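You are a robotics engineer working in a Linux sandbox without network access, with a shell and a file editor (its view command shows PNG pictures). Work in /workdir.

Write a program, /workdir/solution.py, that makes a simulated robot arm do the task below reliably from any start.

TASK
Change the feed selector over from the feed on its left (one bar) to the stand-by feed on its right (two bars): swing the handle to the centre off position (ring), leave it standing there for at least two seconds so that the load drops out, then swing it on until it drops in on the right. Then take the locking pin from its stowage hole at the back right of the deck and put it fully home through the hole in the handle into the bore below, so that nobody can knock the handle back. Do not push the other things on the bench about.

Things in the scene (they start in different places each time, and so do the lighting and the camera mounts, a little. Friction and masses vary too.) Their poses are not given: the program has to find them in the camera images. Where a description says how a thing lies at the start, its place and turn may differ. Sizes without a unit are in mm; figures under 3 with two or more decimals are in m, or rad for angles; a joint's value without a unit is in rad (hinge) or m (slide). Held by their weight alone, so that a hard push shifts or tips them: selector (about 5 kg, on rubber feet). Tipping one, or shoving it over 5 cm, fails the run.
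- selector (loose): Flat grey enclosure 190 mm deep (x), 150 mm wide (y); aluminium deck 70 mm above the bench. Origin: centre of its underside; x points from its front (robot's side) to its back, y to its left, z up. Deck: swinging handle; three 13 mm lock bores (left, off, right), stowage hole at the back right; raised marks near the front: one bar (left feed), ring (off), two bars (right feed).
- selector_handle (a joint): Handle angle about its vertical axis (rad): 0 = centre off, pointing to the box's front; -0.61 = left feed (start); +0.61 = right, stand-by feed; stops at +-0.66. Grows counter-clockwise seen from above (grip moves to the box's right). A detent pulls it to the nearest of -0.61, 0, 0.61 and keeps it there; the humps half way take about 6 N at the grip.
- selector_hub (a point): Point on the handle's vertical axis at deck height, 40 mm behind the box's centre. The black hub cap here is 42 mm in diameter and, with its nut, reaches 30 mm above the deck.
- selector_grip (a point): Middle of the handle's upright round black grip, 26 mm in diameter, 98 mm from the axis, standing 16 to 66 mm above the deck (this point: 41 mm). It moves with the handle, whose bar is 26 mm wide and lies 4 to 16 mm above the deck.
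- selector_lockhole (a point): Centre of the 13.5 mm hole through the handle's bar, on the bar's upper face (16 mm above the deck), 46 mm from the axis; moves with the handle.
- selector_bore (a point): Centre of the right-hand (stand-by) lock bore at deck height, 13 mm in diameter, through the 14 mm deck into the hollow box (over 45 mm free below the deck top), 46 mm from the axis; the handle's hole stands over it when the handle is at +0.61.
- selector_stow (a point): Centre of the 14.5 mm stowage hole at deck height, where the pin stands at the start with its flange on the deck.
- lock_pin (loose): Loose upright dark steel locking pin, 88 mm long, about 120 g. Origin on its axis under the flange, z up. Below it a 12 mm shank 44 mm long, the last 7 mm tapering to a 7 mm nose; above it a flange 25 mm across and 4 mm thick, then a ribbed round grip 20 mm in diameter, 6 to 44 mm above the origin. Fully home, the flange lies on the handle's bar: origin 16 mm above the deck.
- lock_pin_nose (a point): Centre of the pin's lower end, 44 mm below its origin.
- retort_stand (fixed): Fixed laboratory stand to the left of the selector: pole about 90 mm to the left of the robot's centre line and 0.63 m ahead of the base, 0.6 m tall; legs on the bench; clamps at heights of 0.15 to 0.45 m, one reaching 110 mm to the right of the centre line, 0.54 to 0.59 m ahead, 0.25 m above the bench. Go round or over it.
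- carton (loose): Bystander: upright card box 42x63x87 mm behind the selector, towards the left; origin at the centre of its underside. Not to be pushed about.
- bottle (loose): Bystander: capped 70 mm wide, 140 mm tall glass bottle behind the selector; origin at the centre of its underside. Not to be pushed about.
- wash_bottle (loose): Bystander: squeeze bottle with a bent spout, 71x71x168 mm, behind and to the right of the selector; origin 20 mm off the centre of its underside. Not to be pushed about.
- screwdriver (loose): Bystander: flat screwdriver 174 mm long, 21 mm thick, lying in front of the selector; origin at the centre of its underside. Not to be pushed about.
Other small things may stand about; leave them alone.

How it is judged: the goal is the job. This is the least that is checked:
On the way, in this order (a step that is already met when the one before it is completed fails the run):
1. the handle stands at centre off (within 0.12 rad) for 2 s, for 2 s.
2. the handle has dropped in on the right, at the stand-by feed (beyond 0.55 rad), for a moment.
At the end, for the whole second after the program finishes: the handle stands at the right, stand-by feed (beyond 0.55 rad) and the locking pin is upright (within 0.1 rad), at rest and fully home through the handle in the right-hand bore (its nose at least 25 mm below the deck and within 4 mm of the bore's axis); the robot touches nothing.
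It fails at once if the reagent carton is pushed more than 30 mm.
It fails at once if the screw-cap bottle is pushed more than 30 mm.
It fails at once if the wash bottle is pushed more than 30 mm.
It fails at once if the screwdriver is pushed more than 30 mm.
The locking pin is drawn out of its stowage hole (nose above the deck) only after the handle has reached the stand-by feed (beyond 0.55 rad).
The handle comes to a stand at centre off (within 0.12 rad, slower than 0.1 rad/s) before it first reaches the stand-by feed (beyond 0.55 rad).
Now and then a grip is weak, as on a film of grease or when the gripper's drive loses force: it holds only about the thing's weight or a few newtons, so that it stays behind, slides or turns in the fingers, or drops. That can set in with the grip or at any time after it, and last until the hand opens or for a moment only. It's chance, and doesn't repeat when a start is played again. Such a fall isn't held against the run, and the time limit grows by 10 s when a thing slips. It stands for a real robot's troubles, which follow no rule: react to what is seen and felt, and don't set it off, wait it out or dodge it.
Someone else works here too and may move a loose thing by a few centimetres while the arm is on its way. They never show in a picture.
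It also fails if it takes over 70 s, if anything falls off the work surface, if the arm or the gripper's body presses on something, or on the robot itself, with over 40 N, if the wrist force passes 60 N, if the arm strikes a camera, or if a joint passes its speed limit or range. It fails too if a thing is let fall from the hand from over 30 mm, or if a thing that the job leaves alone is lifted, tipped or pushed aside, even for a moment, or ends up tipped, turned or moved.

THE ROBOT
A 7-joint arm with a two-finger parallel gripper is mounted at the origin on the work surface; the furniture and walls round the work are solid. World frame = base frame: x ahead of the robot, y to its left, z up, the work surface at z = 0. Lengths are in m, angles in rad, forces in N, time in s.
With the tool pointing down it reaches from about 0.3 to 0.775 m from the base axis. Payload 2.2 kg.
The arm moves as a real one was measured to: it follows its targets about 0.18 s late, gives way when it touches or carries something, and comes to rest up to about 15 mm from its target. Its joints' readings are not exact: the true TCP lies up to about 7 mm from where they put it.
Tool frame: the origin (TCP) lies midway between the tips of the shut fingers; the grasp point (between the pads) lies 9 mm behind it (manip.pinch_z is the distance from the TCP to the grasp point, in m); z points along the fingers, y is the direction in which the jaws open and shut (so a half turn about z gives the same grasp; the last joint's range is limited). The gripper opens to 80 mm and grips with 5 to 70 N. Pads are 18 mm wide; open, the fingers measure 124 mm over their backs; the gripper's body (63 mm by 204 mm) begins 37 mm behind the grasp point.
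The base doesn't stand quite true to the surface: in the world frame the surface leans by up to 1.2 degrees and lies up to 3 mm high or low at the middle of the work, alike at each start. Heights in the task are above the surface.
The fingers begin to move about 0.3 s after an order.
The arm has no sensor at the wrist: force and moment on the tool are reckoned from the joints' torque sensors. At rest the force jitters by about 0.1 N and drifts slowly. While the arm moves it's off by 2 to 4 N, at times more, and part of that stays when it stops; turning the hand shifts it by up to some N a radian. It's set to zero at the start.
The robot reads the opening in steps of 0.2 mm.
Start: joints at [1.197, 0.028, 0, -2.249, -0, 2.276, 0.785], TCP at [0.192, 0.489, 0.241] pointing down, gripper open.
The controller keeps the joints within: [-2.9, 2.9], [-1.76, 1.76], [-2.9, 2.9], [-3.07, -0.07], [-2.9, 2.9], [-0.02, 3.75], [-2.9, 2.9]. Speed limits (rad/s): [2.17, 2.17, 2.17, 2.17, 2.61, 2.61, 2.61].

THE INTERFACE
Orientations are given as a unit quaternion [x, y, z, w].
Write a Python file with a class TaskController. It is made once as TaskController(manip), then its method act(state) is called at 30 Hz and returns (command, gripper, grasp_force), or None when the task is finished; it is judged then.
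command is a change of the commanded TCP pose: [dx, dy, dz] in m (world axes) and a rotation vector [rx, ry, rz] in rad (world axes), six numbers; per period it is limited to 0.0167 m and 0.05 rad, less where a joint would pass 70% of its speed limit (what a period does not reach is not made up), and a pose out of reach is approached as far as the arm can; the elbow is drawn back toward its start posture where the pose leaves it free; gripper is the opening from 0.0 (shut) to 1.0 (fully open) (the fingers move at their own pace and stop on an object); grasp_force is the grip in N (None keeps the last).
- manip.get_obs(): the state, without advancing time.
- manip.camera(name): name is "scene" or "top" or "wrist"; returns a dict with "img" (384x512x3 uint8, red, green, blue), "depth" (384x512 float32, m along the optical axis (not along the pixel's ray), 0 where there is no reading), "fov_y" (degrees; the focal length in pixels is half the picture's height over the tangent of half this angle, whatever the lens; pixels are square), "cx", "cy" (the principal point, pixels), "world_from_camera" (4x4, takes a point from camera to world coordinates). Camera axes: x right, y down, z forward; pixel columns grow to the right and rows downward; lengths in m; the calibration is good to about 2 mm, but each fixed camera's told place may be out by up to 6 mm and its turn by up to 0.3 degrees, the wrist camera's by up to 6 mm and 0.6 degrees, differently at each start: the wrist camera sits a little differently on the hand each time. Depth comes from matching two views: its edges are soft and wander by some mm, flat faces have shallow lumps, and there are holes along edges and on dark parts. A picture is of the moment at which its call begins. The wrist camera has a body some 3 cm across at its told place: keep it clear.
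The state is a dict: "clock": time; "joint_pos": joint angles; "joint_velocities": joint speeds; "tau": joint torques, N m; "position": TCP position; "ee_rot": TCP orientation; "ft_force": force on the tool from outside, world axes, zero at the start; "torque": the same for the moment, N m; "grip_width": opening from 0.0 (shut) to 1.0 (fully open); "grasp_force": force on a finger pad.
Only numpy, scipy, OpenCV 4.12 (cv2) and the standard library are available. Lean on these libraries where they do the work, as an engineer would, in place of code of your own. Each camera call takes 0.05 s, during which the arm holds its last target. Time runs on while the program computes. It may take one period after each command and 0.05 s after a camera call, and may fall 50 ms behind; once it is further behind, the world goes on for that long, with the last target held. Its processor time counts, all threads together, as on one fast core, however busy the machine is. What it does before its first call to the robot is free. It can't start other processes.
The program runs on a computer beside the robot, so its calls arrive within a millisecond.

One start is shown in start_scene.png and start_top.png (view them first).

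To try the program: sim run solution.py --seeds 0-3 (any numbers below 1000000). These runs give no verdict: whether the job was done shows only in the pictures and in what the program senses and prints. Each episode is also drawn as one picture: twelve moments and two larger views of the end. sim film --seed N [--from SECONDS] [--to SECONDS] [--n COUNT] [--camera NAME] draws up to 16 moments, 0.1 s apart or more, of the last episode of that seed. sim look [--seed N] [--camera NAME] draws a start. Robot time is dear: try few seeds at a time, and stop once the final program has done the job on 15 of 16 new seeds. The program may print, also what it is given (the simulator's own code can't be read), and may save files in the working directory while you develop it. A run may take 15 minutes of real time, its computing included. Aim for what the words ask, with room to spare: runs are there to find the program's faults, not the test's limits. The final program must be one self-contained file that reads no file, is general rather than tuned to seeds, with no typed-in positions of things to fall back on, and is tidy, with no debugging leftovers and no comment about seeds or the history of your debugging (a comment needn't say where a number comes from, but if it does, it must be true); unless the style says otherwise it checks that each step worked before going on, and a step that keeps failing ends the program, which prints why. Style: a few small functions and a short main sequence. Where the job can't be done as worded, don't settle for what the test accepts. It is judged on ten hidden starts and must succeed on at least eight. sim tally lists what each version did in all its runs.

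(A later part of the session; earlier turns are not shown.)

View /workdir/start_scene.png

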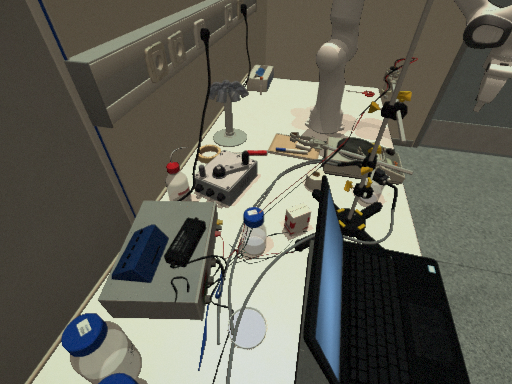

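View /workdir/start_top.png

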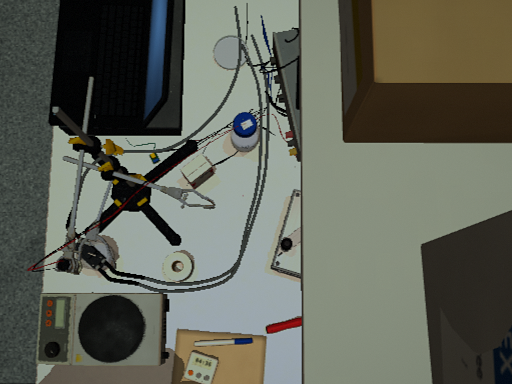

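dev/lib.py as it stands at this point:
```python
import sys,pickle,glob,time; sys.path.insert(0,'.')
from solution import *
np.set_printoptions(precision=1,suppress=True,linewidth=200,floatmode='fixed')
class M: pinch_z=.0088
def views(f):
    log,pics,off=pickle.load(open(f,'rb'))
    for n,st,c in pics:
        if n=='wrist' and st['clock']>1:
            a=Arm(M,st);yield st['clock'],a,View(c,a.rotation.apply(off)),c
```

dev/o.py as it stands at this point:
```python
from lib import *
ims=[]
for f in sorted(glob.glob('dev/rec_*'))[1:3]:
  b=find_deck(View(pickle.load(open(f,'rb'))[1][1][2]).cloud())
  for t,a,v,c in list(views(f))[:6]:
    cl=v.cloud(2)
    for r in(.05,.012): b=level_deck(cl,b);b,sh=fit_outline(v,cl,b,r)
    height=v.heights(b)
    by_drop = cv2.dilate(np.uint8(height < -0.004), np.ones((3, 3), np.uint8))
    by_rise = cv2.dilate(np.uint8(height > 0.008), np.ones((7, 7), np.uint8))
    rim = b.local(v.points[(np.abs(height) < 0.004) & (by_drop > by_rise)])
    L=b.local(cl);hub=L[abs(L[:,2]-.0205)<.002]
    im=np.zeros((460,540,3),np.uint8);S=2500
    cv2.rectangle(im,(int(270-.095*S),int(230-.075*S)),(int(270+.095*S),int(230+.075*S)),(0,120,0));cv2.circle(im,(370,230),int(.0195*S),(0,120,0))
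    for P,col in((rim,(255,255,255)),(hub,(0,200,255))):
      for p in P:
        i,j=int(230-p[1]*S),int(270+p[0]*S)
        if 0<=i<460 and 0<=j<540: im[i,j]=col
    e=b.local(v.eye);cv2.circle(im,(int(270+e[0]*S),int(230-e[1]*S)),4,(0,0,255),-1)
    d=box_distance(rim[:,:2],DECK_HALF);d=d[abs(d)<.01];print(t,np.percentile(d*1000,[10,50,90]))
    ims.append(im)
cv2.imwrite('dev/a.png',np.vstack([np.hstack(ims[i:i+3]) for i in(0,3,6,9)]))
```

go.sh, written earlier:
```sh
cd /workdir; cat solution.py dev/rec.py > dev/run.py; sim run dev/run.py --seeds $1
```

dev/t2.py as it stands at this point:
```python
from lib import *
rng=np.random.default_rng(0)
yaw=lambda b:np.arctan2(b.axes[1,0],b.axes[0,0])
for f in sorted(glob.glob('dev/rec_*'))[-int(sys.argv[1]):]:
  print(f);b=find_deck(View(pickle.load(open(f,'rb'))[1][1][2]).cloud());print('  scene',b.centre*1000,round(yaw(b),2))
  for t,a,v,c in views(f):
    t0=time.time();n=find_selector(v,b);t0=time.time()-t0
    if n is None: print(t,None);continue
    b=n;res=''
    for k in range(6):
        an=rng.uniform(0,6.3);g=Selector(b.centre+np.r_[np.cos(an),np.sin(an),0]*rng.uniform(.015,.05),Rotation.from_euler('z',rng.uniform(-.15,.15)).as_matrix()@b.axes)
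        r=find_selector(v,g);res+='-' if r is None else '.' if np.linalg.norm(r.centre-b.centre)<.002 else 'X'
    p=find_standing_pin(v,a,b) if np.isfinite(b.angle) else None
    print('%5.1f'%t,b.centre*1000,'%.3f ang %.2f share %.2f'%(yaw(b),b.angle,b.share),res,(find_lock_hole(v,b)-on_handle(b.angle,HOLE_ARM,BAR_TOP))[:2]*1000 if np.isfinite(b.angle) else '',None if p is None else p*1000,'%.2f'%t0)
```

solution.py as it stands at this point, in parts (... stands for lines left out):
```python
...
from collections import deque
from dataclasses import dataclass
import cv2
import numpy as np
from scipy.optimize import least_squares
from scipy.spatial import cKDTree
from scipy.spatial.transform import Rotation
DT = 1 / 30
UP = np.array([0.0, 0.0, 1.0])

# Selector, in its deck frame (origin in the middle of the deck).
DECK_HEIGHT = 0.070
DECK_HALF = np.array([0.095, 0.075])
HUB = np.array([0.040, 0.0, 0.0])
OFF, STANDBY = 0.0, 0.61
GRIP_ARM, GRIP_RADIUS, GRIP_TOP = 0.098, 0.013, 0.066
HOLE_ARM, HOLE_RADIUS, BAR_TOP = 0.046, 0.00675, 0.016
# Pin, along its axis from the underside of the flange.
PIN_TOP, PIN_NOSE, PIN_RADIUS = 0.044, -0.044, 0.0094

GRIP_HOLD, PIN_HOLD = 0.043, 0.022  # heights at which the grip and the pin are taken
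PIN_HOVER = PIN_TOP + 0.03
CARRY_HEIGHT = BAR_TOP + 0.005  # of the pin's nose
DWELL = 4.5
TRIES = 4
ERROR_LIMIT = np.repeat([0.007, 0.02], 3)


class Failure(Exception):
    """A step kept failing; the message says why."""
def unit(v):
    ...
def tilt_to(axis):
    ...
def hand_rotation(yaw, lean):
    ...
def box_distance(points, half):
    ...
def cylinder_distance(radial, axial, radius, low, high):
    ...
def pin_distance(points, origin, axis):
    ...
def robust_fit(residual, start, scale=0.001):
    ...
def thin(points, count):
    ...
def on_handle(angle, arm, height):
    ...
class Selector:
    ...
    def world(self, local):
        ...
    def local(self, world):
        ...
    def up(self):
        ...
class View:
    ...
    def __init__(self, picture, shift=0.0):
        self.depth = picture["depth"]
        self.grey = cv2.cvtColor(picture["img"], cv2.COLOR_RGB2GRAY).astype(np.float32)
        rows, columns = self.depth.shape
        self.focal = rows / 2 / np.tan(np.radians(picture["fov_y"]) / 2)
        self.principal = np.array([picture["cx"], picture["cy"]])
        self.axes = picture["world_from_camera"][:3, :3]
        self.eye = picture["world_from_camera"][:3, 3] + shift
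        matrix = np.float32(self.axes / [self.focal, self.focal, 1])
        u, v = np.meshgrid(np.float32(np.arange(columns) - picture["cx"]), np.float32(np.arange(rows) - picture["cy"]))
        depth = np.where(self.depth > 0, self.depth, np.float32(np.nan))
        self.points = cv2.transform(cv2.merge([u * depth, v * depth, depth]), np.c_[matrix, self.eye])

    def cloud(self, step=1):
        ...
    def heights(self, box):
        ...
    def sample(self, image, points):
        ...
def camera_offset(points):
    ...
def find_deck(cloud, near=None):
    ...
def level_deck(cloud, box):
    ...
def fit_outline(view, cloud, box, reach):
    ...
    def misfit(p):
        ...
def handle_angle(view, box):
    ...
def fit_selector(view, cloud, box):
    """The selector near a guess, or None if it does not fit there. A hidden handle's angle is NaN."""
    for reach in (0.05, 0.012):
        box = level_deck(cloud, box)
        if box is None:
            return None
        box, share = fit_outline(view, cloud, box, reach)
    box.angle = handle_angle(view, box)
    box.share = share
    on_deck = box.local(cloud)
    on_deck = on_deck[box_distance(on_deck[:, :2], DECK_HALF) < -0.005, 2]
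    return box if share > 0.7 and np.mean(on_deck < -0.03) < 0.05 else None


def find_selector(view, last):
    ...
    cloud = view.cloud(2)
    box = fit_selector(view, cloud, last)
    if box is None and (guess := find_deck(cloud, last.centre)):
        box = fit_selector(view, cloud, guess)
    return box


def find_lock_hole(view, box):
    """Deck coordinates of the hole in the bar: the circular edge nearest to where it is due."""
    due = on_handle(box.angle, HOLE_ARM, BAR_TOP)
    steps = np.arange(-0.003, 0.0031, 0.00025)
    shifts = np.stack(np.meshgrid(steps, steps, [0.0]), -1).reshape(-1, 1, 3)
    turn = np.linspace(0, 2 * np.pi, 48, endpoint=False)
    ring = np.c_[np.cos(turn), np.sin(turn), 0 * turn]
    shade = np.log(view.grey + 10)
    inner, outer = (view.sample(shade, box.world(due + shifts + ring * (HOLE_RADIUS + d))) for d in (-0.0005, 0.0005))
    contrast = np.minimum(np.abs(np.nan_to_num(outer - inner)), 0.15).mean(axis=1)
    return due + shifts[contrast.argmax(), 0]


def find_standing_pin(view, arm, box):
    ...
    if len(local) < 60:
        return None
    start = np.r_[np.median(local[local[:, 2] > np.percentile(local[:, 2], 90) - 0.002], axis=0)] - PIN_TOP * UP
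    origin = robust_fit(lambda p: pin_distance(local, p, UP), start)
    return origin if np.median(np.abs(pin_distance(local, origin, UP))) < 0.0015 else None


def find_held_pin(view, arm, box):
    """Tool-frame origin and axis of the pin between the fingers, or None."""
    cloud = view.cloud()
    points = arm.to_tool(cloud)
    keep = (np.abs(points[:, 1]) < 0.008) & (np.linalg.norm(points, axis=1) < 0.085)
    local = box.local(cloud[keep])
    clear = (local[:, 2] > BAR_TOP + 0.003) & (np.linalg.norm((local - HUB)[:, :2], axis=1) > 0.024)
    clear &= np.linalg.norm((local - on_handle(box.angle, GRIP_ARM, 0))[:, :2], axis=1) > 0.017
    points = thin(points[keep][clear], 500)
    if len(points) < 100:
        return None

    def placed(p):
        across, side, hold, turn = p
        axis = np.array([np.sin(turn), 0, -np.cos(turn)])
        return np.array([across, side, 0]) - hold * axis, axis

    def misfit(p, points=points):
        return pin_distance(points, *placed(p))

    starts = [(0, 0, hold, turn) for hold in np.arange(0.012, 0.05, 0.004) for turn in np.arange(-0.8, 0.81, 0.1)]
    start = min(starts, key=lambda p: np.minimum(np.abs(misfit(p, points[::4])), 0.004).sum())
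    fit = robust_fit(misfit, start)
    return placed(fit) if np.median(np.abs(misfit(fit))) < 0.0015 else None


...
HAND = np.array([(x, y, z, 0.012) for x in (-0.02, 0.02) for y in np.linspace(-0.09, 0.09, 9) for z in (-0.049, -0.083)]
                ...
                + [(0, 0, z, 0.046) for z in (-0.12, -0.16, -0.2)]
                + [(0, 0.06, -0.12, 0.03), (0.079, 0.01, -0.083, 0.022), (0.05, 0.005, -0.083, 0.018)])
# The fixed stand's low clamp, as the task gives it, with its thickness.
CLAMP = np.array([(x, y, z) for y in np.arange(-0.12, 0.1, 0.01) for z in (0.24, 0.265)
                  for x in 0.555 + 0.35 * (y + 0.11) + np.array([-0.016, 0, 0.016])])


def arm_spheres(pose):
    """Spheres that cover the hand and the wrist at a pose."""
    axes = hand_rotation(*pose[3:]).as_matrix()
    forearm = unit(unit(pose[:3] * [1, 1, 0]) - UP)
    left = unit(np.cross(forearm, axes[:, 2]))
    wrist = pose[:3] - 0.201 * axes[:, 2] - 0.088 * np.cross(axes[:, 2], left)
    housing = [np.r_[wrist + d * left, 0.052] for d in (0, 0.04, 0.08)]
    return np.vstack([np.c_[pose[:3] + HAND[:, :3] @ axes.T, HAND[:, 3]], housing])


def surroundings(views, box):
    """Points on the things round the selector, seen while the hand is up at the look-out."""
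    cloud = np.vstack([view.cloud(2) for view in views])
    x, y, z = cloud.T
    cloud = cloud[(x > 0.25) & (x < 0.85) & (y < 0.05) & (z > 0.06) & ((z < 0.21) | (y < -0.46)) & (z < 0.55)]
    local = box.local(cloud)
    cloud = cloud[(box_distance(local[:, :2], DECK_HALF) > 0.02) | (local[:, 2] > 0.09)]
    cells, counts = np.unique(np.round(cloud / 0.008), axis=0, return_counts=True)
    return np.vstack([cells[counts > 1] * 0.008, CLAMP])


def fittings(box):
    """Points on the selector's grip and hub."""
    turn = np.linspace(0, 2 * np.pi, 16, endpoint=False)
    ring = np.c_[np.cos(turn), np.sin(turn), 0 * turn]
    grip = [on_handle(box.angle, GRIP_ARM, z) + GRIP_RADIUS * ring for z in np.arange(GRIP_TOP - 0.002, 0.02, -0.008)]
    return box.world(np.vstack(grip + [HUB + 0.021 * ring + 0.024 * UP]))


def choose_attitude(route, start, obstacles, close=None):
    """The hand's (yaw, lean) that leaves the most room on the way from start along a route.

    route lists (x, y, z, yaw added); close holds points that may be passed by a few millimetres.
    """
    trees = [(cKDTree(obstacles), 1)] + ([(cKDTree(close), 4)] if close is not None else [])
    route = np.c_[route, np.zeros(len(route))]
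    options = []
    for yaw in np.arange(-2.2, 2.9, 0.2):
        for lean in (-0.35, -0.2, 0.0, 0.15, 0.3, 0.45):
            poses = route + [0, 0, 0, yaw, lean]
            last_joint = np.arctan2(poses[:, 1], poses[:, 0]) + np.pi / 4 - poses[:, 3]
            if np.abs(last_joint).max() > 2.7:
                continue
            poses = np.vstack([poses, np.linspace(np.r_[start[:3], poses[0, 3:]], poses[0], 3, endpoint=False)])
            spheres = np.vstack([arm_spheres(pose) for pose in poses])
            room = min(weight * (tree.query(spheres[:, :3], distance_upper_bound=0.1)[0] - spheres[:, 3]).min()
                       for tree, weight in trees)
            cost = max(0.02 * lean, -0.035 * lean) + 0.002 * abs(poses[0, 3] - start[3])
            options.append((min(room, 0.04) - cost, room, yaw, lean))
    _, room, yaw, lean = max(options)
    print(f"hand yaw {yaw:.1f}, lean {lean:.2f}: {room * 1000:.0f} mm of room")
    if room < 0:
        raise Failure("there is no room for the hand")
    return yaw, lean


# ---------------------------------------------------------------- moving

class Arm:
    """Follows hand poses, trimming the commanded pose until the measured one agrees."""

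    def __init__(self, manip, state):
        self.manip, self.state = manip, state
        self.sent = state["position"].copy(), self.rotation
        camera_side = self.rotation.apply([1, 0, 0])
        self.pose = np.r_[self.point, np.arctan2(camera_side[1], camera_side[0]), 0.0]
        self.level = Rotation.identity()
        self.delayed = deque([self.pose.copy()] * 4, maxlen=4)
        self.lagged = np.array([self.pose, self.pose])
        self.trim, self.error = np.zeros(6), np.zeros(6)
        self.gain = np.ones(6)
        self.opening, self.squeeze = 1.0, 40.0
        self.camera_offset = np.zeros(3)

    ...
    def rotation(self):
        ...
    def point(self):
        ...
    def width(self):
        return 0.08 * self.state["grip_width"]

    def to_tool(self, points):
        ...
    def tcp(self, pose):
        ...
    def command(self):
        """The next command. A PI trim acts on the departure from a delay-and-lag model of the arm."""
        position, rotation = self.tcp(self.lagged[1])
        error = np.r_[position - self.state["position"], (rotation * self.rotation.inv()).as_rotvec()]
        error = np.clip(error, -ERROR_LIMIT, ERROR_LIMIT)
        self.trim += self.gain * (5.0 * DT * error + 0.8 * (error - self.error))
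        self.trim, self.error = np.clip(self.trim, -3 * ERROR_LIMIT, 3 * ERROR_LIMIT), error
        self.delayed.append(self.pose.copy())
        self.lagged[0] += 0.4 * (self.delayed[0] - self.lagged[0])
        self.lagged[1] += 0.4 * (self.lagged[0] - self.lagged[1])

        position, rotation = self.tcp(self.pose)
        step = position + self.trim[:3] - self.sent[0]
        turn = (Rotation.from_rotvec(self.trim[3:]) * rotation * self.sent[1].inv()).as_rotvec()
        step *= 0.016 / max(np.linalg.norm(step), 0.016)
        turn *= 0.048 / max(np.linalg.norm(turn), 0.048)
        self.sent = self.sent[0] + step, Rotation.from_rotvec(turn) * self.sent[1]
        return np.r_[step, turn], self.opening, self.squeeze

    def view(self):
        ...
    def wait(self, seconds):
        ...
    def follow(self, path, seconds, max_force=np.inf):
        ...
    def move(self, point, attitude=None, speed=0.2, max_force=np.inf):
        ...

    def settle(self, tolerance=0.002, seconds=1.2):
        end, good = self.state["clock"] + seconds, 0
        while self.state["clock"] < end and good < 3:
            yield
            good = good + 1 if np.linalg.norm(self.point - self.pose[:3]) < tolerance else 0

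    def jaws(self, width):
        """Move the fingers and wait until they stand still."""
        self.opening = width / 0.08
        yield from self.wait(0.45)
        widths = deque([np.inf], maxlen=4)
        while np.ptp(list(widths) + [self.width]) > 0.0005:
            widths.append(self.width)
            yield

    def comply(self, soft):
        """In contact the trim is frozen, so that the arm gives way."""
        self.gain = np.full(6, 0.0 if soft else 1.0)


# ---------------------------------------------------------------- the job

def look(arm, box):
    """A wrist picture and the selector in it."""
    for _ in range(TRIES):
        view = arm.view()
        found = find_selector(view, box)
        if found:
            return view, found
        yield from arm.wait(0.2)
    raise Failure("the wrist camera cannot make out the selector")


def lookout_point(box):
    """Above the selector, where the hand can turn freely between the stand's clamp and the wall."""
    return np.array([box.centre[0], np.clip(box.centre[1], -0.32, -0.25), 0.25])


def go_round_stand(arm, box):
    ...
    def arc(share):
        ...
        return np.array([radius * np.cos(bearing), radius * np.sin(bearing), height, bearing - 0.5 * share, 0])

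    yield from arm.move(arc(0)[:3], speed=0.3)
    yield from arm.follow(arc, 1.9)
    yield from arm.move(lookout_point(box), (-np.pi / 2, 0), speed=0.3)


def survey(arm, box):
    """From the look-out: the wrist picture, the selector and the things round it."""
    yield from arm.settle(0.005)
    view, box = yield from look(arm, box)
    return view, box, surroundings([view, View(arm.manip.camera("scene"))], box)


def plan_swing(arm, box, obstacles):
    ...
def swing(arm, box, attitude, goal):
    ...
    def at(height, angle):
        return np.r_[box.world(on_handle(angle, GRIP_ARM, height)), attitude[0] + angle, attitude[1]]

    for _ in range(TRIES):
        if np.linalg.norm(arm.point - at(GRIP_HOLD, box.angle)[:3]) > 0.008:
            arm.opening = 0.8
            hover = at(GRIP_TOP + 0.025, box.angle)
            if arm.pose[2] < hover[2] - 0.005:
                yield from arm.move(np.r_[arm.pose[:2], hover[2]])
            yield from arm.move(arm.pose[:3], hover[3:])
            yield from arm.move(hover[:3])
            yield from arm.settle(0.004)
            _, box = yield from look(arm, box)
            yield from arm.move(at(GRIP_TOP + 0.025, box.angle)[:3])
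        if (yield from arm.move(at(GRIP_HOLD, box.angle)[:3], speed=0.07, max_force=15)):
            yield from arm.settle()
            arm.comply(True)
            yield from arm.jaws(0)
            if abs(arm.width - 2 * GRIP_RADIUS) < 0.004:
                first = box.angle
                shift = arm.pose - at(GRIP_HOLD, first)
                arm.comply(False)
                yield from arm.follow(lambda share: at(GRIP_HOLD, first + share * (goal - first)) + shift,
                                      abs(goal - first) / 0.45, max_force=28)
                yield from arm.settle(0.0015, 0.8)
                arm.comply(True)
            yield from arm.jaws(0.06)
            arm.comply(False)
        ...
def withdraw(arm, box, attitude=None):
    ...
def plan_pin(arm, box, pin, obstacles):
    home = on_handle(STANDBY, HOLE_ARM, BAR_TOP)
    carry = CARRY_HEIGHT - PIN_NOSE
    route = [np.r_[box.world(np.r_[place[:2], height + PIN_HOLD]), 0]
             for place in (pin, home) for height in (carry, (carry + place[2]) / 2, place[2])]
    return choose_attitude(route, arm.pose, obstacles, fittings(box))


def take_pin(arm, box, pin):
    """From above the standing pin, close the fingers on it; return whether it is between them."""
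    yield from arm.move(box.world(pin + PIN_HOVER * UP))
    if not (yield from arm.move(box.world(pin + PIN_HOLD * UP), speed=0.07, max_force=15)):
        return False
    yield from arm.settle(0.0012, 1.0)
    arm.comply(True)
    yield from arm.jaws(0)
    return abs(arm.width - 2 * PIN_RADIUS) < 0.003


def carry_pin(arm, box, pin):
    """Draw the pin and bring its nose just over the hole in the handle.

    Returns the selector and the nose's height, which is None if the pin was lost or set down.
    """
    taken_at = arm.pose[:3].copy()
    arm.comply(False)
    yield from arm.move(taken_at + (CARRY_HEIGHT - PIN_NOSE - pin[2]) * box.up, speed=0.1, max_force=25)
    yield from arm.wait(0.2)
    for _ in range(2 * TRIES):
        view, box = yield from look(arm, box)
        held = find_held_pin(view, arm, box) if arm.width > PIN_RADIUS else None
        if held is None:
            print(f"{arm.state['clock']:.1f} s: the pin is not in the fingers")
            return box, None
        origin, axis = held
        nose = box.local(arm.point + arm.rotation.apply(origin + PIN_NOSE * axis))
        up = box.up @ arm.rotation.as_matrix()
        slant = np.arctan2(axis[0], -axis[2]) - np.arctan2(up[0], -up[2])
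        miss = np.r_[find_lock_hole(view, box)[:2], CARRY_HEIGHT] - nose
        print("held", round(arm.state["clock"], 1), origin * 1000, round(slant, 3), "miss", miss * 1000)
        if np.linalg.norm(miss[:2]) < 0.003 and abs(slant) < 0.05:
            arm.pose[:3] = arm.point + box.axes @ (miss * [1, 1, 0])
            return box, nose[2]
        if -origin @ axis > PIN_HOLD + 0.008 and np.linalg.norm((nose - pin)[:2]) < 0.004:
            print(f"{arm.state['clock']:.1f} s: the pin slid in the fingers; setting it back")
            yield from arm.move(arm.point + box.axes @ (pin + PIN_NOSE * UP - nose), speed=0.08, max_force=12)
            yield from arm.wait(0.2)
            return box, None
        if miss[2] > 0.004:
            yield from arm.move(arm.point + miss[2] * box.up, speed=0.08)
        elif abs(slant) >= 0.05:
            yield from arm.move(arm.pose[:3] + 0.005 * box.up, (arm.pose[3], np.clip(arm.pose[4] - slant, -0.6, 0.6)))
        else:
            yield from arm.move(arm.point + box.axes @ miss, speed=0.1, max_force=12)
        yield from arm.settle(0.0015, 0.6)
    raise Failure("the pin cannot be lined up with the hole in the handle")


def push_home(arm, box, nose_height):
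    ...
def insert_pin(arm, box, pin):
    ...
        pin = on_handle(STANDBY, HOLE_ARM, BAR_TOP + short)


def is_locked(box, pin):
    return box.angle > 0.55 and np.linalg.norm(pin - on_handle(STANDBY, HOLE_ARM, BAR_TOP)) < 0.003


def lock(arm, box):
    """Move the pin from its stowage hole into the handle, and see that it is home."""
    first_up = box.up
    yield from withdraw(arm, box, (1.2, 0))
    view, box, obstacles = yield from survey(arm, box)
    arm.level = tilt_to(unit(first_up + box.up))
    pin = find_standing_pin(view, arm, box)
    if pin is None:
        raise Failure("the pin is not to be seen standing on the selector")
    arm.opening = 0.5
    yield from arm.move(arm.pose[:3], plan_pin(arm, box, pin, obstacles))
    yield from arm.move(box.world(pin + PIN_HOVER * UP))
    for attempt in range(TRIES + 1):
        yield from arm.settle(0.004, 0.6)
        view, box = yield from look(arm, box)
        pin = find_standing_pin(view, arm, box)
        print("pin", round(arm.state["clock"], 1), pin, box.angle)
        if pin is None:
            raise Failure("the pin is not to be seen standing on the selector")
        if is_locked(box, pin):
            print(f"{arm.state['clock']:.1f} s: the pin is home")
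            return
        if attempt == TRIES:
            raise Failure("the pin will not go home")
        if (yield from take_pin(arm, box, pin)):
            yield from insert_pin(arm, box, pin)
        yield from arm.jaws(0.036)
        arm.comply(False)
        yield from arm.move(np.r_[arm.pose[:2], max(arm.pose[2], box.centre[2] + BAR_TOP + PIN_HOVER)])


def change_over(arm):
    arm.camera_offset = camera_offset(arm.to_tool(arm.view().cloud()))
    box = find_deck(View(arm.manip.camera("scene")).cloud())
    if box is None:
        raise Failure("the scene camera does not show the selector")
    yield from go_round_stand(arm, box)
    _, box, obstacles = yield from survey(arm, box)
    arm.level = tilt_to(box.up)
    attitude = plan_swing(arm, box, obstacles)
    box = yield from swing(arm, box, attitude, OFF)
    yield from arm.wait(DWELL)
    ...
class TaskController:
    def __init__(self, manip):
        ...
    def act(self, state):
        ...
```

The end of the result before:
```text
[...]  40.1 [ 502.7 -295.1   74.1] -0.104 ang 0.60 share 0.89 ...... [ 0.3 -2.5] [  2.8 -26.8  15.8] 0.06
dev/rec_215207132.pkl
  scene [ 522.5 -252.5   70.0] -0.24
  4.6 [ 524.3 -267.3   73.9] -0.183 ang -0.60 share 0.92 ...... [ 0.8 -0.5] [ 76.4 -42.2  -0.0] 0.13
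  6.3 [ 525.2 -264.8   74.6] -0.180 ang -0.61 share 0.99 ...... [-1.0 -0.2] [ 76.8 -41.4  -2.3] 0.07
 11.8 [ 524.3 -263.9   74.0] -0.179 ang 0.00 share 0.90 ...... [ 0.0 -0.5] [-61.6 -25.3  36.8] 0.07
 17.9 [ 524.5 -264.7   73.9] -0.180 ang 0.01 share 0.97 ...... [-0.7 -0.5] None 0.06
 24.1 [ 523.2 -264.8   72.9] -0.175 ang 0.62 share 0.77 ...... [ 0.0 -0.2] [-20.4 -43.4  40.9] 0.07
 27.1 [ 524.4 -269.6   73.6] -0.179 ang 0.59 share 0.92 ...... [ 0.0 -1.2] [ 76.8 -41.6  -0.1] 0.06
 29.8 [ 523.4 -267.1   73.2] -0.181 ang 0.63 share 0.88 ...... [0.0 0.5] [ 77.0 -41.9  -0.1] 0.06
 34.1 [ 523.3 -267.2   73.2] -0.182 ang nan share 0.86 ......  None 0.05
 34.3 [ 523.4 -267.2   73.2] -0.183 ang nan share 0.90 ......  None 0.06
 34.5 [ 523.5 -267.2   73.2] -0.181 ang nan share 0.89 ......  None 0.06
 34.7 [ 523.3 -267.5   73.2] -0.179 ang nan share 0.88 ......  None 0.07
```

```bash
cd /workdir; cat > dev/o.py <<'E'
from lib import *
ims=[]
for f in ['dev/rec_215100653.pkl','dev/rec_215119807.pkl','dev/rec_215120010.pkl']:
  for t,a,v,c in views(f):
    if a.point[2]>.23 and t>15:
        z=cv2.applyColorMap(np.clip(np.nan_to_num(v.points[...,2])/.25*255,0,255).astype(np.uint8),cv2.COLORMAP_TURBO)
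        ims.append(np.vstack([c['img'][...,::-1],z]))
cv2.imwrite('dev/a.png',np.hstack(ims))
E
python3 dev/o.py
```

View /workdir/dev/a.png

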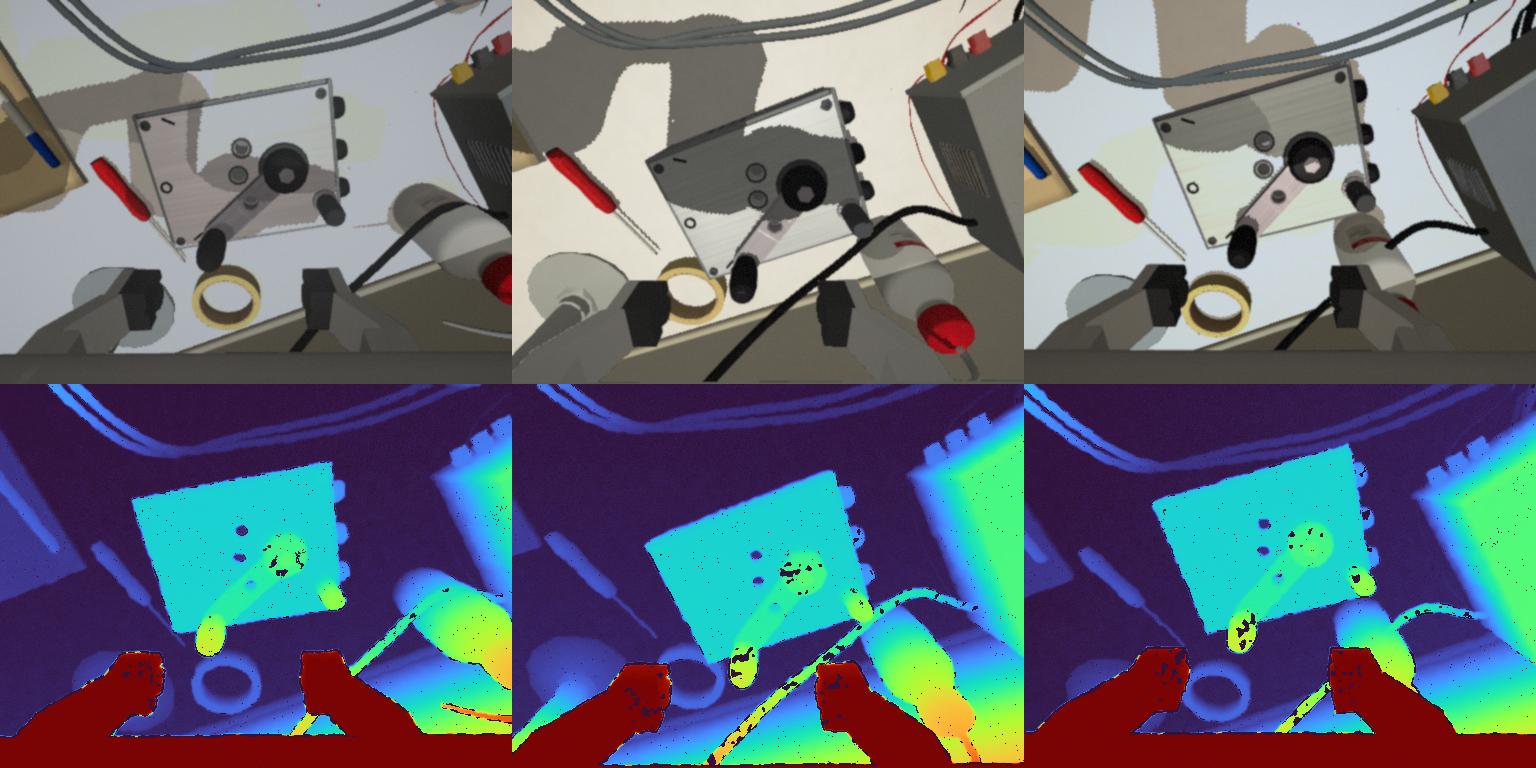

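```bash
cd /workdir; python3 - <<'E'
s=open('solution.py').read()
def cut(a,b,new):
    global s
    i=s.index(a);j=s.index(b,i);s=s[:i]+new+s[j:]
def rep(a,b):
    global s
    assert a in s,a
    s=s.replace(a,b)
rep("    box.share = share\n","")
rep("share > 0.7","share > 0.55")
rep("for reach in (0.05, 0.012)","for reach in (0.05, 0.02, 0.012)")
rep("HOLE_ARM, HOLE_RADIUS, BAR_TOP = 0.046, 0.00675, 0.016","HOLE_ARM, BAR_TOP = 0.046, 0.016")
rep("""        self.grey = cv2.cvtColor(picture["img"], cv2.COLOR_RGB2GRAY).astype(np.float32)\n""","")
cut("def find_lock_hole","def find_held_pin",'''def clear_of_fittings(local, box):
    """Which deck-frame points lie beside or above the handle's grip and hub."""
    return ((np.linalg.norm((local - on_handle(box.angle, GRIP_ARM, 0))[:, :2], axis=1) > GRIP_RADIUS + 0.005)
            & ((np.linalg.norm((local - HUB)[:, :2], axis=1) > 0.025) | (local[:, 2] > 0.034)))


def find_standing_pin(view, arm, box):
    """Deck coordinates of the origin of the pin where it stands upright on the selector, or None."""
    cloud = view.cloud()
    x, y, z = arm.to_tool(cloud).T
    hand = (z < -0.025) | ((np.abs(x) < 0.02) & (np.abs(y) > arm.width / 2 - 0.003) & (z < 0.015))
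    local = box.local(cloud[~hand])
    local = local[(box_distance(local[:, :2], DECK_HALF) < 0.005) & (local[:, 2] > 0.02) & (local[:, 2] < 0.11)]
    local = thin(local[clear_of_fittings(local, box)], 600)
    if len(local) < 60:
        return None
    crowding = cKDTree(local[:, :2]).query_ball_point(local[:, :2], 0.012, return_length=True)
    local = local[np.linalg.norm((local - local[crowding.argmax()])[:, :2], axis=1) < 0.024]
    top = local[local[:, 2] > np.percentile(local[:, 2], 95) - 0.002]
    origin = robust_fit(lambda p: pin_distance(local, p, UP), np.median(top, axis=0) - PIN_TOP * UP)
    fits = np.abs(pin_distance(local, origin, UP)) < 0.002
    return origin if fits.mean() > 0.7 and fits.sum() > 50 and origin[2] > -0.004 else None


''')
cut("    clear = (local[:, 2] > BAR_TOP + 0.003)","    if len(points) < 100","""    points = thin(points[keep][(local[:, 2] > BAR_TOP + 0.003) & clear_of_fittings(local, box)], 500)
""")
rep("((z < 0.21) | (y < -0.46))","((z < LOOKOUT_HEIGHT - 0.03) | (y < -0.46))")
rep("-0.25), 0.25])","-0.25), LOOKOUT_HEIGHT])")
rep("DWELL = 4.5","LOOKOUT_HEIGHT = 0.26\nDWELL = 4.5")
cut("def choose_attitude","# ---------------------------------------------------------------- moving",'''def choose_attitude(route, start, obstacles, close=None):
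    """The hand's (yaw, lean) that leaves the most room from start, along a route and back.

    route lists (x, y, z, yaw added); close holds points that may be passed by a few millimetres.
    """
    trees = [(cKDTree(obstacles), 1)] + ([(cKDTree(close), 4)] if close is not None else [])
    route = np.c_[route, np.zeros(len(route))]
    ends = [np.linspace(np.r_[start[:3], end[3:]], end, 3, endpoint=False) for end in route[[0, -1]]]
    route = np.vstack([route, *ends])
    options = []
    for yaw in np.arange(-2.2, 2.9, 0.2):
        last_joint = np.arctan2(route[:, 1], route[:, 0]) + np.pi / 4 - route[:, 3] - yaw
        if np.abs(last_joint).max() > 2.7:
            continue
        for lean in (-0.35, -0.2, 0.0, 0.15, 0.3, 0.45):
            spheres = arm_spheres(route + [0, 0, 0, yaw, lean])
            room = min(weight * (tree.query(spheres[:, :3], distance_upper_bound=0.1)[0] - spheres[:, 3]).min()
                       for tree, weight in trees)
            cost = max(0.02 * lean, -0.035 * lean) + 0.002 * abs(route[0, 3] + yaw - start[3])
            options.append((min(room, 0.04) - cost, room, yaw, lean))
    _, room, yaw, lean = max(options)
    print(f"hand yaw {yaw:.1f}, lean {lean:.2f}: {room * 1000:.0f} mm of room")
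    if room < -0.01:
        raise Failure("there is no room for the hand")
    return yaw, lean


''')
cut("def arm_spheres","def surroundings",'''def arm_spheres(poses):
    """Spheres that cover the hand and the wrist at each of several poses."""
    spheres = []
    for point, axes in zip(poses[:, :3], Rotation.from_euler("xyz", np.c_[np.full(len(poses), np.pi), poses[:, [4, 3]]]).as_matrix()):
        forearm = unit(unit(point * [1, 1, 0]) - UP)
        left = unit(np.cross(forearm, axes[:, 2]))
        wrist = point - 0.201 * axes[:, 2] - 0.088 * np.cross(axes[:, 2], left)
        spheres += [np.c_[point + HAND[:, :3] @ axes.T, HAND[:, 3]], [np.r_[wrist + d * left, 0.052] for d in (0, 0.04, 0.08)]]
    return np.vstack(spheres)


''')
cut("def look(","def lookout_point",'''def look(arm, box, need_handle=True):
    """A wrist picture and the selector in it. Unless needed, a hidden handle keeps its last angle."""
    for _ in range(TRIES):
        view = arm.view()
        found = find_selector(view, box)
        if found and np.isnan(found.angle) and not need_handle:
            found.angle = box.angle
        if found and np.isfinite(found.angle):
            return view, found
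        yield from arm.wait(0.2)
    raise Failure("the wrist camera cannot make out the selector and its handle")


''')
cut("def survey(","def take_pin",'''def withdraw(arm, box):
    """Straight up off the selector's fittings, then to the look-out with the fingers shut out of the view."""
    yield from arm.move(np.r_[arm.pose[:2], max(arm.pose[2], box.centre[2] + GRIP_HOVER)])
    arm.opening = 0.0
    yield from arm.move(lookout_point(box))


def approach(arm, box, plan):
    """Survey from the look-out and go where plan says, starting over if the selector is moved meanwhile.

    Returns the selector as seen from there and the hand's planned attitude.
    """
    for _ in range(TRIES):
        yield from arm.settle(0.005)
        view, surveyed = yield from look(arm, box)
        arm.level_with(surveyed.up)
        obstacles = surroundings([view, View(arm.manip.camera("scene"))], surveyed)
        hover, attitude, arm.opening = plan(view, arm, surveyed, obstacles)
        yield from arm.move(arm.pose[:3], hover[3:])
        yield from arm.move(hover[:3])
        yield from arm.settle(0.004, 0.6)
        _, box = yield from look(arm, surveyed, need_handle=False)
        if np.linalg.norm(box.centre - surveyed.centre) < 0.012:
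            return box, attitude
        print(f"{arm.state['clock']:.1f} s: the selector has been moved")
        yield from withdraw(arm, box)
    raise Failure("the selector keeps moving")


def at_grip(box, attitude, angle, height):
    """The hand's pose on the grip's axis; the hand turns with the handle."""
    return np.r_[box.world(on_handle(angle, GRIP_ARM, height)), attitude[0] + angle, attitude[1]]


def plan_swing(view, arm, box, obstacles):
    """The pose above the grip, the hand's attitude and the opening for swinging the handle."""
    stations = [(box.angle, GRIP_HOVER), (box.angle, GRIP_HOLD), (OFF, GRIP_HOVER), (OFF, GRIP_HOLD),
                (STANDBY, GRIP_HOLD), (STANDBY, GRIP_HOVER)]
    attitude = choose_attitude([at_grip(box, (0, 0), *station)[:4] for station in stations], arm.pose, obstacles)
    return at_grip(box, attitude, box.angle, GRIP_HOVER), attitude, GRIP_OPENING


def reach_grip(arm, box, attitude):
    """Bring the open fingers round the grip, from above unless they are there; return whether they got there."""
    hover, hold = (at_grip(box, attitude, box.angle, height) for height in (GRIP_HOVER, GRIP_HOLD))
    if np.linalg.norm(arm.point - hold[:3]) > 0.008:
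        if arm.pose[2] < hover[2] - 0.005:
            yield from arm.move(np.r_[arm.pose[:2], hover[2]])
        yield from arm.move(hover[:3], hover[3:], speed=0.1)
    if not (yield from arm.move(hold[:3], speed=0.07, max_force=15)):
        return False
    yield from arm.settle()
    return True


def swing(arm, box, attitude, goal):
    """Take the grip, swing the handle to the goal and let go; return the selector as then seen."""
    for _ in range(TRIES):
        if (yield from reach_grip(arm, box, attitude)):
            yield from arm.jaws(0.0)
            if abs(arm.width - 2 * GRIP_RADIUS) < 0.004:
                first = box.angle
                shift = arm.pose - at_grip(box, attitude, first, GRIP_HOLD)
                yield from arm.follow(lambda share: at_grip(box, attitude, first + share * (goal - first), GRIP_HOLD) + shift,
                                      abs(goal - first) / 0.45, max_force=25)
                yield from arm.settle(0.0015, 0.6)
            yield from arm.jaws(GRIP_OPENING)
        _, box = yield from look(arm, box)
        print(f"{arm.state['clock']:.1f} s: handle at {box.angle:.2f} rad, wanted {goal:.2f}")
        if abs(box.angle - goal) < ANGLE_TOLERANCE:
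            return box
    raise Failure(f"the handle will not go to {goal:.2f} rad")


def stand_at_off(arm, box):
    """Leave the handle alone while the load drops out, and see that it has stayed at off."""
    yield from arm.wait(DWELL)
    _, box = yield from look(arm, box)
    if abs(box.angle - OFF) > 0.1:
        raise Failure("the handle did not stay at off")
    return box


def standing_pin(view, arm, box):
    pin = find_standing_pin(view, arm, box)
    if pin is None:
        raise Failure("the pin is not to be seen standing on the selector")
    return pin


def plan_pin(view, arm, box, obstacles):
    """The pose above the pin, the hand's attitude and the opening for moving the pin."""
    pin, home = standing_pin(view, arm, box), on_handle(STANDBY, HOLE_ARM, BAR_TOP)
    lifts = np.linspace(CARRY_HEIGHT - PIN_NOSE, 0, 3)
    places = [pin + lift * UP for lift in lifts] + [home + max(lift - BAR_TOP, 0) * UP for lift in lifts[::-1]]
    attitude = choose_attitude([np.r_[box.world(place + PIN_HOLD * UP), 0] for place in places],
                               arm.pose, obstacles, fittings(box))
    return np.r_[box.world(pin + PIN_HOVER * UP), attitude], attitude, PIN_OPENING


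''')
rep("""    arm.comply(True)
    yield from arm.jaws(0)
""","""    yield from arm.jaws(0.0)
""")
rep("""    arm.comply(False)
    yield from arm.move(taken_at""","""    yield from arm.move(taken_at""")
rep("""        view, box = yield from look(arm, box)
        held =""","""        view, box = yield from look(arm, box, need_handle=False)
        held =""")
rep("np.r_[find_lock_hole(view, box)[:2], CARRY_HEIGHT] - nose","on_handle((box.angle + STANDBY) / 2, HOLE_ARM, CARRY_HEIGHT) - nose")
rep("""    arm.comply(True)
    arm.pose[:3] += box.up * ((arm.point - arm.pose[:3]) @ box.up)
    yield from arm.wait(0.2)
""","""    arm.gain = np.zeros(6)
    arm.pose[:3] += box.up * ((arm.point - arm.pose[:3]) @ box.up)
    yield from arm.wait(0.2)
    arm.gain = np.ones(6)
""")
cut("def lock(arm","class TaskController",'''def lock(arm, box):
    """From above the stowed pin, move it into the handle until it is seen to be home."""
    for attempt in range(TRIES + 1):
        view, box = yield from look(arm, box, need_handle=False)
        pin = standing_pin(view, arm, box)
        print("pin", round(arm.state["clock"], 1), pin, box.angle)
        if is_locked(box, pin):
            print(f"{arm.state['clock']:.1f} s: the pin is home")
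            return
        if attempt < TRIES:
            if (yield from take_pin(arm, box, pin)):
                yield from insert_pin(arm, box, pin)
            yield from arm.jaws(PIN_OPENING)
            yield from arm.move(np.r_[arm.pose[:2], max(arm.pose[2], box.centre[2] + BAR_TOP + PIN_HOVER)])
            yield from arm.wait(0.3)
    raise Failure("the pin will not go home")


def change_over(arm):
    arm.camera_offset = camera_offset(arm.to_tool(arm.view().cloud()))
    box = find_deck(View(arm.manip.camera("scene")).cloud())
    if box is None:
        raise Failure("the scene camera does not show the selector")
    yield from go_round_stand(arm, box)

    box, attitude = yield from approach(arm, box, plan_swing)
    box = yield from swing(arm, box, attitude, OFF)
    box = yield from stand_at_off(arm, box)
    box = yield from swing(arm, box, attitude, STANDBY)

    yield from withdraw(arm, box)
    yield from arm.move(arm.pose[:3], (1.2, 0.0))  # the camera now faces the things right of the pin
    box, _ = yield from approach(arm, box, plan_pin)
    yield from lock(arm, box)


''')
cut("    def jaws(self","# ---------------------------------------------------------------- the job",'''    def jaws(self, opening):
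        """Move the fingers and wait until they stand still. The trim rests, so that the arm gives way."""
        self.opening, self.gain = opening, np.zeros(6)
        yield from self.wait(0.45)
        widths = deque([np.inf], maxlen=4)
        while np.ptp(list(widths) + [self.width]) > 0.0005:
            widths.append(self.width)
            yield
        self.gain = np.ones(6)

    def level_with(self, normal):
        """Stand the hand square to the mean of the deck normals seen so far."""
        self.normals.append(normal)
        self.level = tilt_to(np.mean(self.normals, axis=0))


''')
rep("self.level = Rotation.identity()","self.level, self.normals = Rotation.identity(), []")
rep("return np.r_[step, turn], self.opening, self.squeeze","return np.r_[step, turn], self.opening / FULL_OPENING, SQUEEZE")
rep("self.opening, self.squeeze = 1.0, 40.0","self.opening = FULL_OPENING")
rep("return 0.08 * self.state","return FULL_OPENING * self.state")
rep("PIN_HOVER = PIN_TOP + 0.03","GRIP_HOVER, PIN_HOVER = GRIP_TOP + 0.025, PIN_TOP + 0.03\nFULL_OPENING, GRIP_OPENING, PIN_OPENING = 0.08, 0.06, 0.038\nSQUEEZE = 40.0\nANGLE_TOLERANCE = 0.06")
rep("max(lift - BAR_TOP, 0)","max(lift - BAR_TOP, 0)")
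open('solution.py','w').write(s)
E
sed -i "s/ share %.2f'%(yaw(b),b.angle,b.share)/'%(yaw(b),b.angle)/; s/(find_lock_hole.*else '',None if/None if/" dev/t2.py; python3 dev/t2.py 8 | awk '/None$|X|-\./ || /rec/ || 1' | cut -c1-110 | grep -v '\.\.\.\.\.\. \[ *7[67]' | head -70;  bash dev/go.sh 4,7-13
```

```text
dev/rec_214893458.pkl
  scene [ 557.5 -257.5   70.0] -0.32
  5.3 [ 559.7 -269.3   74.6] -0.292 ang -0.59 .....X [ 76.6 -42.3  -0.1] 0.10
  8.0 [ 557.2 -268.5   74.7] -0.290 ang -0.61 .X.... None 0.09
 14.4 [ 556.7 -267.7   73.6] -0.292 ang 0.02 ...... None 0.09
 23.2 [ 556.4 -268.0   72.8] -0.289 ang 0.64 ...... None 0.09
 35.2 [ 557.0 -267.7   73.7] -0.291 ang 0.61 ...... [ 81.5 -23.3  67.6] 0.09
 37.7 [ 557.1 -266.8   73.8] -0.287 ang 0.60 ...... [ 3.8 -9.3 67.3] 0.09
 39.3 [ 557.3 -266.8   73.9] -0.287 ang 0.60 ...... [  1.1 -24.3  65.6] 0.10
 45.6 [ 557.2 -267.2   73.9] -0.285 ang 0.60 ...... [  2.2 -25.8  15.9] 0.08
dev/rec_214895126.pkl
  scene [ 547.5 -187.5   70.0] 0.16
 14.6 [ 539.7 -194.6   73.8] 0.177 ang 0.03 ...... None 0.10
 24.9 [ 540.1 -195.4   72.8] 0.177 ang 0.64 ...... None 0.08
 38.2 [ 541.0 -198.0   72.9] 0.179 ang 0.60 ...... [ 73.1 -38.6  67.4] 0.09
 40.7 [ 540.8 -197.4   73.3] 0.179 ang 0.59 ...... [  0.9 -25.6  65.6] 0.09
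 47.7 [ 540.8 -197.6   73.2] 0.180 ang 0.60 ...... [  1.9 -26.0  15.9] 0.08
dev/rec_215100653.pkl
  scene [ 477.5 -282.5   70.0] -0.24
 11.8 [ 481.7 -286.4   74.1] -0.251 ang 0.01 .X.... None 0.11
 17.9 [ 482.0 -287.2   74.1] -0.253 ang 0.00 ...... None 0.08
 24.0 [ 480.7 -287.2   73.1] -0.249 ang 0.61 ...... None 0.09
 27.0 [ 480.8 -291.7   73.4] -0.250 ang 0.59 ...... [ 75.9 -42.0  -0.0] 0.08
 29.0 [ 481.6 -287.9   73.0] -0.245 ang 0.61 X..... [ 76.5 -42.4  -0.0] 0.10
dev/rec_215119807.pkl
  scene [ 527.5 -337.5   70.0] -0.0
  8.0 [ 525.3 -345.0   74.1] -0.014 ang -0.61 ...... None 0.09
  8.2 [ 525.2 -344.8   74.0] -0.009 ang -0.61 ...... None 0.09
  8.4 [ 525.3 -344.9   74.1] -0.009 ang -0.61 ...... None 0.09
 14.8 [ 525.0 -342.5   73.4] -0.004 ang 0.00 ...... None 0.10
 23.9 [ 524.1 -341.5   72.8] -0.006 ang 0.60 ...... None 0.12
 34.6 [ 523.0 -345.7   72.9] -0.007 ang 0.59 ...... [  1.8 -24.8  65.3] 0.07
 39.0 [ 523.0 -345.6   72.8] -0.007 ang 0.60 ...... [  2.5 -26.3  16.0] 0.08
dev/rec_215120010.pkl
  scene [ 542.5 -282.5   70.0] -0.16
 11.9 [ 536.8 -285.9   74.1] -0.159 ang 0.01 ...... None 0.10
 20.8 [ 536.3 -286.6   73.0] -0.159 ang 0.62 ...... None 0.10
 31.1 [ 537.7 -286.4   73.8] -0.155 ang 0.60 ....X. [  3.1 -26.6  64.6] 0.10
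 36.8 [ 537.6 -286.4   73.9] -0.155 ang 0.60 ...... [  2.8 -26.5  15.9] 0.08
dev/rec_215124943.pkl
  scene [ 572.5 -262.5   70.0] -0.24
  5.2 [ 573.2 -278.3   73.9] -0.262 ang -0.59 X..... [ 76.6 -42.5   0.1] 0.08
  7.4 [ 571.8 -277.6   73.9] -0.257 ang -0.60 ...... None 0.07
 13.6 [ 572.5 -276.8   72.7] -0.252 ang 0.03 ...... None 0.09
 22.9 [ 574.0 -277.5   71.6] -0.251 ang 0.61 ...... None 0.10
 33.1 [ 574.3 -275.6   73.4] -0.255 ang 0.61 ...... [  1.4 -25.4  64.6] 0.10
 38.4 [ 574.2 -275.6   73.3] -0.256 ang 0.61 ...... [  2.6 -26.2  16.1] 0.09
dev/rec_215192814.pkl
  scene [ 507.5 -287.5   70.0] -0.16
  6.6 [ 503.3 -296.4   75.2] -0.110 ang -0.60 ...... None 0.08
 12.1 [ 502.2 -295.3   74.2] -0.109 ang 0.02 ....X. None 0.09
 18.2 [ 502.5 -296.1   74.4] -0.111 ang 0.01 ...... None 0.09
 24.4 [ 501.1 -296.3   73.2] -0.104 ang 0.62 ...... None 0.09
 29.4 [ 502.6 -295.8   73.6] -0.110 ang 0.63 ...X.X [ 77.2 -42.1  -0.2] 0.10
 33.7 [ 502.4 -296.2   73.8] -0.111 ang 0.62 ...X.. [ 77.8 -43.0  62.7] 0.10
 35.4 [ 502.8 -294.7   74.1] -0.110 ang 0.61 ...... [  2.7 -26.8  64.9] 0.11
 40.1 [ 502.7 -295.1   74.1] -0.104 ang 0.60 ...... [  2.8 -26.8  15.8] 0.10
dev/rec_215207132.pkl
  scene [ 522.5 -252.5   70.0] -0.24
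 11.8 [ 524.3 -263.9   74.0] -0.179 ang 0.00 ...... None 0.09
 17.9 [ 524.5 -264.7   73.9] -0.180 ang 0.00 ...... None 0.08
 24.1 [ 523.2 -264.8   72.9] -0.175 ang 0.62 ...... None 0.09
 34.1 [ 523.3 -267.1   73.2] -0.181 ang nan ...... None 0.08
 34.3 [ 523.4 -267.1   73.2] -0.182 ang nan ...... None 0.08
 34.5 [ 523.5 -267.2   73.2] -0.180 ang nan ...... None 0.08
 34.7 [ 523.3 -267.4   73.2] -0.180 ang nan ...... None 0.08
seed 4: ran (37.69 s, 0.41 s of it while the program computed)
  peaks (forces smoothed over 0.04 s; joint_speed as a share of its limit): {'wrist_N': 12.0, 'joint_speed': 0.57}
  printed:
    hand yaw -1.0, lean 0.00: 77 mm of room
    11.8 s: handle at 0.01 rad, wanted 0.00
    20.5 s: handle at 0.61 rad, wanted 0.61
    hand yaw 1.2, lean 0.30: 33 mm of room
    pin 25.5 [ 0.0772 -0.0421 -0.    ] 0.6100000000000012
    held 29.5 [ 6.9615 -0.0588 20.2879] 0.009 miss [-75.1814  15.5751   1.5462]
    held 30.9 [ 6.9388 -0.129  20.0973] 0.011 miss [ 0.5416  0.6096 -0.3676]
    pushed 34.5083 -0.0001862813789900164
    pin 36.3 [ 0.0025 -0.0263  0.0161] 0.5900000000000012
    36.3 s: the pin is home
    dev/rec_215708989.pkl
seed 7: ran (38.62 s, 0.43 s of it while the program computed)
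  peaks (forces smoothed over 0.04 s; joint_speed as a share of its limit): {'wrist_N': 13.38, 'joint_speed': 0.57}
  printed:
    hand yaw -1.0, lean 0.00: 49 mm of room
    12.1 s: handle at 0.01 rad, wanted 0.00
    20.7 s: handle at 0.61 rad, wanted 0.61
    hand yaw -0.4, lean 0.00: 31 mm of room
    pin 26.7 [ 0.077  -0.0422  0.0001] 0.6200000000000012
    held 30.4 [ 0.2897  0.0939 22.1018] 0.008 miss [-73.7823  15.6207   3.7243]
    held 31.8 [ 0.3624  0.1454 22.0265] 0.007 miss [ 0.9822  0.1235 -0.1933]
    pushed 35.425 -0.0001144752808136737
    pin 37.2 [ 0.0027 -0.0261  0.0161] 0.6200000000000012
    37.2 s: the pin is home
    dev/rec_215713064.pkl
seed 8: ran (46.03 s, 0.68 s of it while the program computed)
  peaks (forces smoothed over 0.04 s; joint_speed as a share of its limit): {'wrist_N': 12.14, 'joint_speed': 0.58}
  printed:
    hand yaw -1.4, lean 0.45: 19 mm of room
    12.8 s: handle at 0.01 rad, wanted 0.00
    21.4 s: handle at 0.66 rad, wanted 0.61
    hand yaw -0.6, lean 0.45: 21 mm of room
    pin 28.2 [ 0.0765 -0.0418 -0.0001] 0.6200000000000012
    32.3 s: the pin is not in the fingers
    pin 34.0 [ 0.0771 -0.0425 -0.0001] 0.6400000000000012
    held 37.9 [ 8.0239  0.0374 20.0029] 0.021 miss [-70.7854  13.7841   3.9804]
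    held 39.6 [ 8.0198 -0.0452 19.8442] 0.015 miss [ 1.0558 -0.304  -0.2454]
    pushed 42.7583 -0.0002688363719391927
    pin 44.5 [ 0.0023 -0.026   0.0161] 0.6400000000000012
    44.5 s: the pin is home
    dev/rec_215748605.pkl
seed 9: ran (38.58 s, 0.52 s of it while the program computed)
  peaks (forces smoothed over 0.04 s; joint_speed as a share of its limit): {'wrist_N': 9.29, 'joint_speed': 0.58}
  printed:
    hand yaw -1.0, lean 0.00: 40 mm of room
    11.8 s: handle at 0.01 rad, wanted 0.00
    20.4 s: handle at 0.62 rad, wanted 0.61
    hand yaw -0.2, lean 0.30: 27 mm of room
    pin 26.2 [ 0.0768 -0.0418 -0.0002] 0.6200000000000012
    held 29.8 [ 5.8406 -0.044  21.4491] 0.014 miss [-71.9697  13.5035   4.3925]
    held 30.4 [ 5.8814 -0.1356 21.4444] 0.008 miss [-72.9395  13.4771   0.2473]
    held 32.0 [ 5.7663  0.0649 21.5688] 0.011 miss [1.6548 0.1574 0.5696]
    pushed 35.35 -0.00043592495775401224
    pin 37.1 [ 0.0026 -0.0261  0.0159] 0.6300000000000012
    37.1 s: the pin is home
    dev/rec_215725825.pkl
seed 10: ran (41.77 s, 0.6 s of it while the program computed)
  peaks (forces smoothed over 0.04 s; joint_speed as a share of its limit): {'wrist_N': 14.51, 'joint_speed': 0.56}
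  printed:
    hand yaw -1.0, lean 0.45: 38 mm of room
    12.9 s: handle at 0.03 rad, wanted 0.00
    21.9 s: handle at 0.62 rad, wanted 0.61
    hand yaw -0.6, lean 0.15: 24 mm of room
    pin 28.4 [ 0.0768 -0.0418 -0.0004] 0.6200000000000012
    held 32.1 [ 2.457  -0.0959 20.8288] 0.012 miss [-71.91    14.817    4.4521]
    held 33.1 [ 2.5589  0.0468 20.8211] 0.01 miss [-73.7479  15.1866  -0.1162]
    held 34.4 [ 2.4795 -0.0584 20.7379] 0.013 miss [ 0.7813 -0.1008  0.2222]
    pushed 38.5167 -0.0011950113800897645
    pin 40.3 [ 0.0032 -0.0267  0.0154] 0.6500000000000012
    40.3 s: the pin is home
    dev/rec_215790557.pkl
seed 11: ran (37.58 s, 0.5 s of it while the program computed)
  peaks (forces smoothed over 0.04 s; joint_speed as a share of its limit): {'wrist_N': 8.49, 'joint_speed': 0.57}
  printed:
    hand yaw -1.0, lean 0.00: 43 mm of room
    11.8 s: handle at 0.00 rad, wanted 0.00
    20.4 s: handle at 0.61 rad, wanted 0.61
    hand yaw 1.2, lean 0.15: 27 mm of room
    pin 25.3 [ 0.0769 -0.0424 -0.0001] 0.6100000000000012
    held 29.6 [ 4.388  -0.0573 22.0953] -0.005 miss [-74.508   13.9713   3.3048]
    held 30.9 [ 4.3847  0.0648 22.1775] -0.003 miss [0.1789 0.8725 0.6741]
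    pushed 34.3083 -0.0031651225539199475
    pin 36.1 [ 0.0029 -0.0262  0.0159] 0.5900000000000012
    36.1 s: the pin is home
    dev/rec_215802893.pkl
seed 12: ran (38.21 s, 0.61 s of it while the program computed)
  peaks (forces smoothed over 0.04 s; joint_speed as a share of its limit): {'wrist_N': 12.35, 'joint_speed': 0.56}
  printed:
    hand yaw -1.0, lean 0.15: 41 mm of room
    11.9 s: handle at 0.00 rad, wanted 0.00
    20.6 s: handle at 0.60 rad, wanted 0.61
    hand yaw 1.4, lean 0.00: 26 mm of room
    pin 25.8 [ 0.0769 -0.042  -0.    ] 0.6000000000000012
    held 29.4 [ 1.0588 -0.0202 22.1742] 0.005 miss [-73.7143  13.7333   4.4888]
    held 29.9 [ 0.9726 -0.0102 22.1945] 0.004 miss [-74.3269  13.8937  -0.2482]
    held 31.2 [ 1.0262  0.1545 22.1521] 0.008 miss [-0.0955  0.5349  0.7543]
    pushed 34.9667 -0.0004546608608925369
    pin 36.8 [ 0.0028 -0.026   0.016 ] 0.6000000000000012
    36.8 s: the pin is home
    dev/rec_215799506.pkl
seed 13: ran (43.78 s, 0.42 s of it while the program computed)
  peaks (forces smoothed over 0.04 s; joint_speed as a share of its limit): {'wrist_N': 19.23, 'joint_speed': 0.56}
  printed:
    hand yaw -1.0, lean 0.00: 47 mm of room
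    12.3 s: handle at 0.01 rad, wanted 0.00
    20.9 s: handle at 0.61 rad, wanted 0.61
    hand yaw 1.4, lean 0.00: 26 mm of room
    pin 25.8 [ 0.0768 -0.042   0.    ] 0.6000000000000012
    29.8 s: the pin is not in the fingers
    pin 31.4 [ 0.0766 -0.042   0.    ] 0.6100000000000012
    held 35.3 [ 1.5135 -0.0048 20.8734] 0.01 miss [-74.8021  14.8811   3.0746]
    held 37.0 [ 1.47   -0.0557 20.8234] 0.014 miss [1.1604 0.3931 0.4085]
    pushed 40.4917 -0.0003937376160787695
    pin 42.3 [ 0.0027 -0.0261  0.0161] 0.6000000000000012
    42.3 s: the pin is home
    dev/rec_215860495.pkl
seed 4 drawn, picture: /workdir/pics/film_34_4.png
seed 7 drawn, picture: /workdir/pics/film_34_7.png
seed 8 drawn, picture: /workdir/pics/film_34_8.png
seed 9 drawn, picture: /workdir/pics/film_34_9.png
seed 10 drawn, picture: /workdir/pics/film_34_10.png
seed 11 drawn, picture: /workdir/pics/film_34_11.png
seed 12 drawn, picture: /workdir/pics/film_34_12.png
seed 13 drawn, picture: /workdir/pics/film_34_13.png
8 run
```

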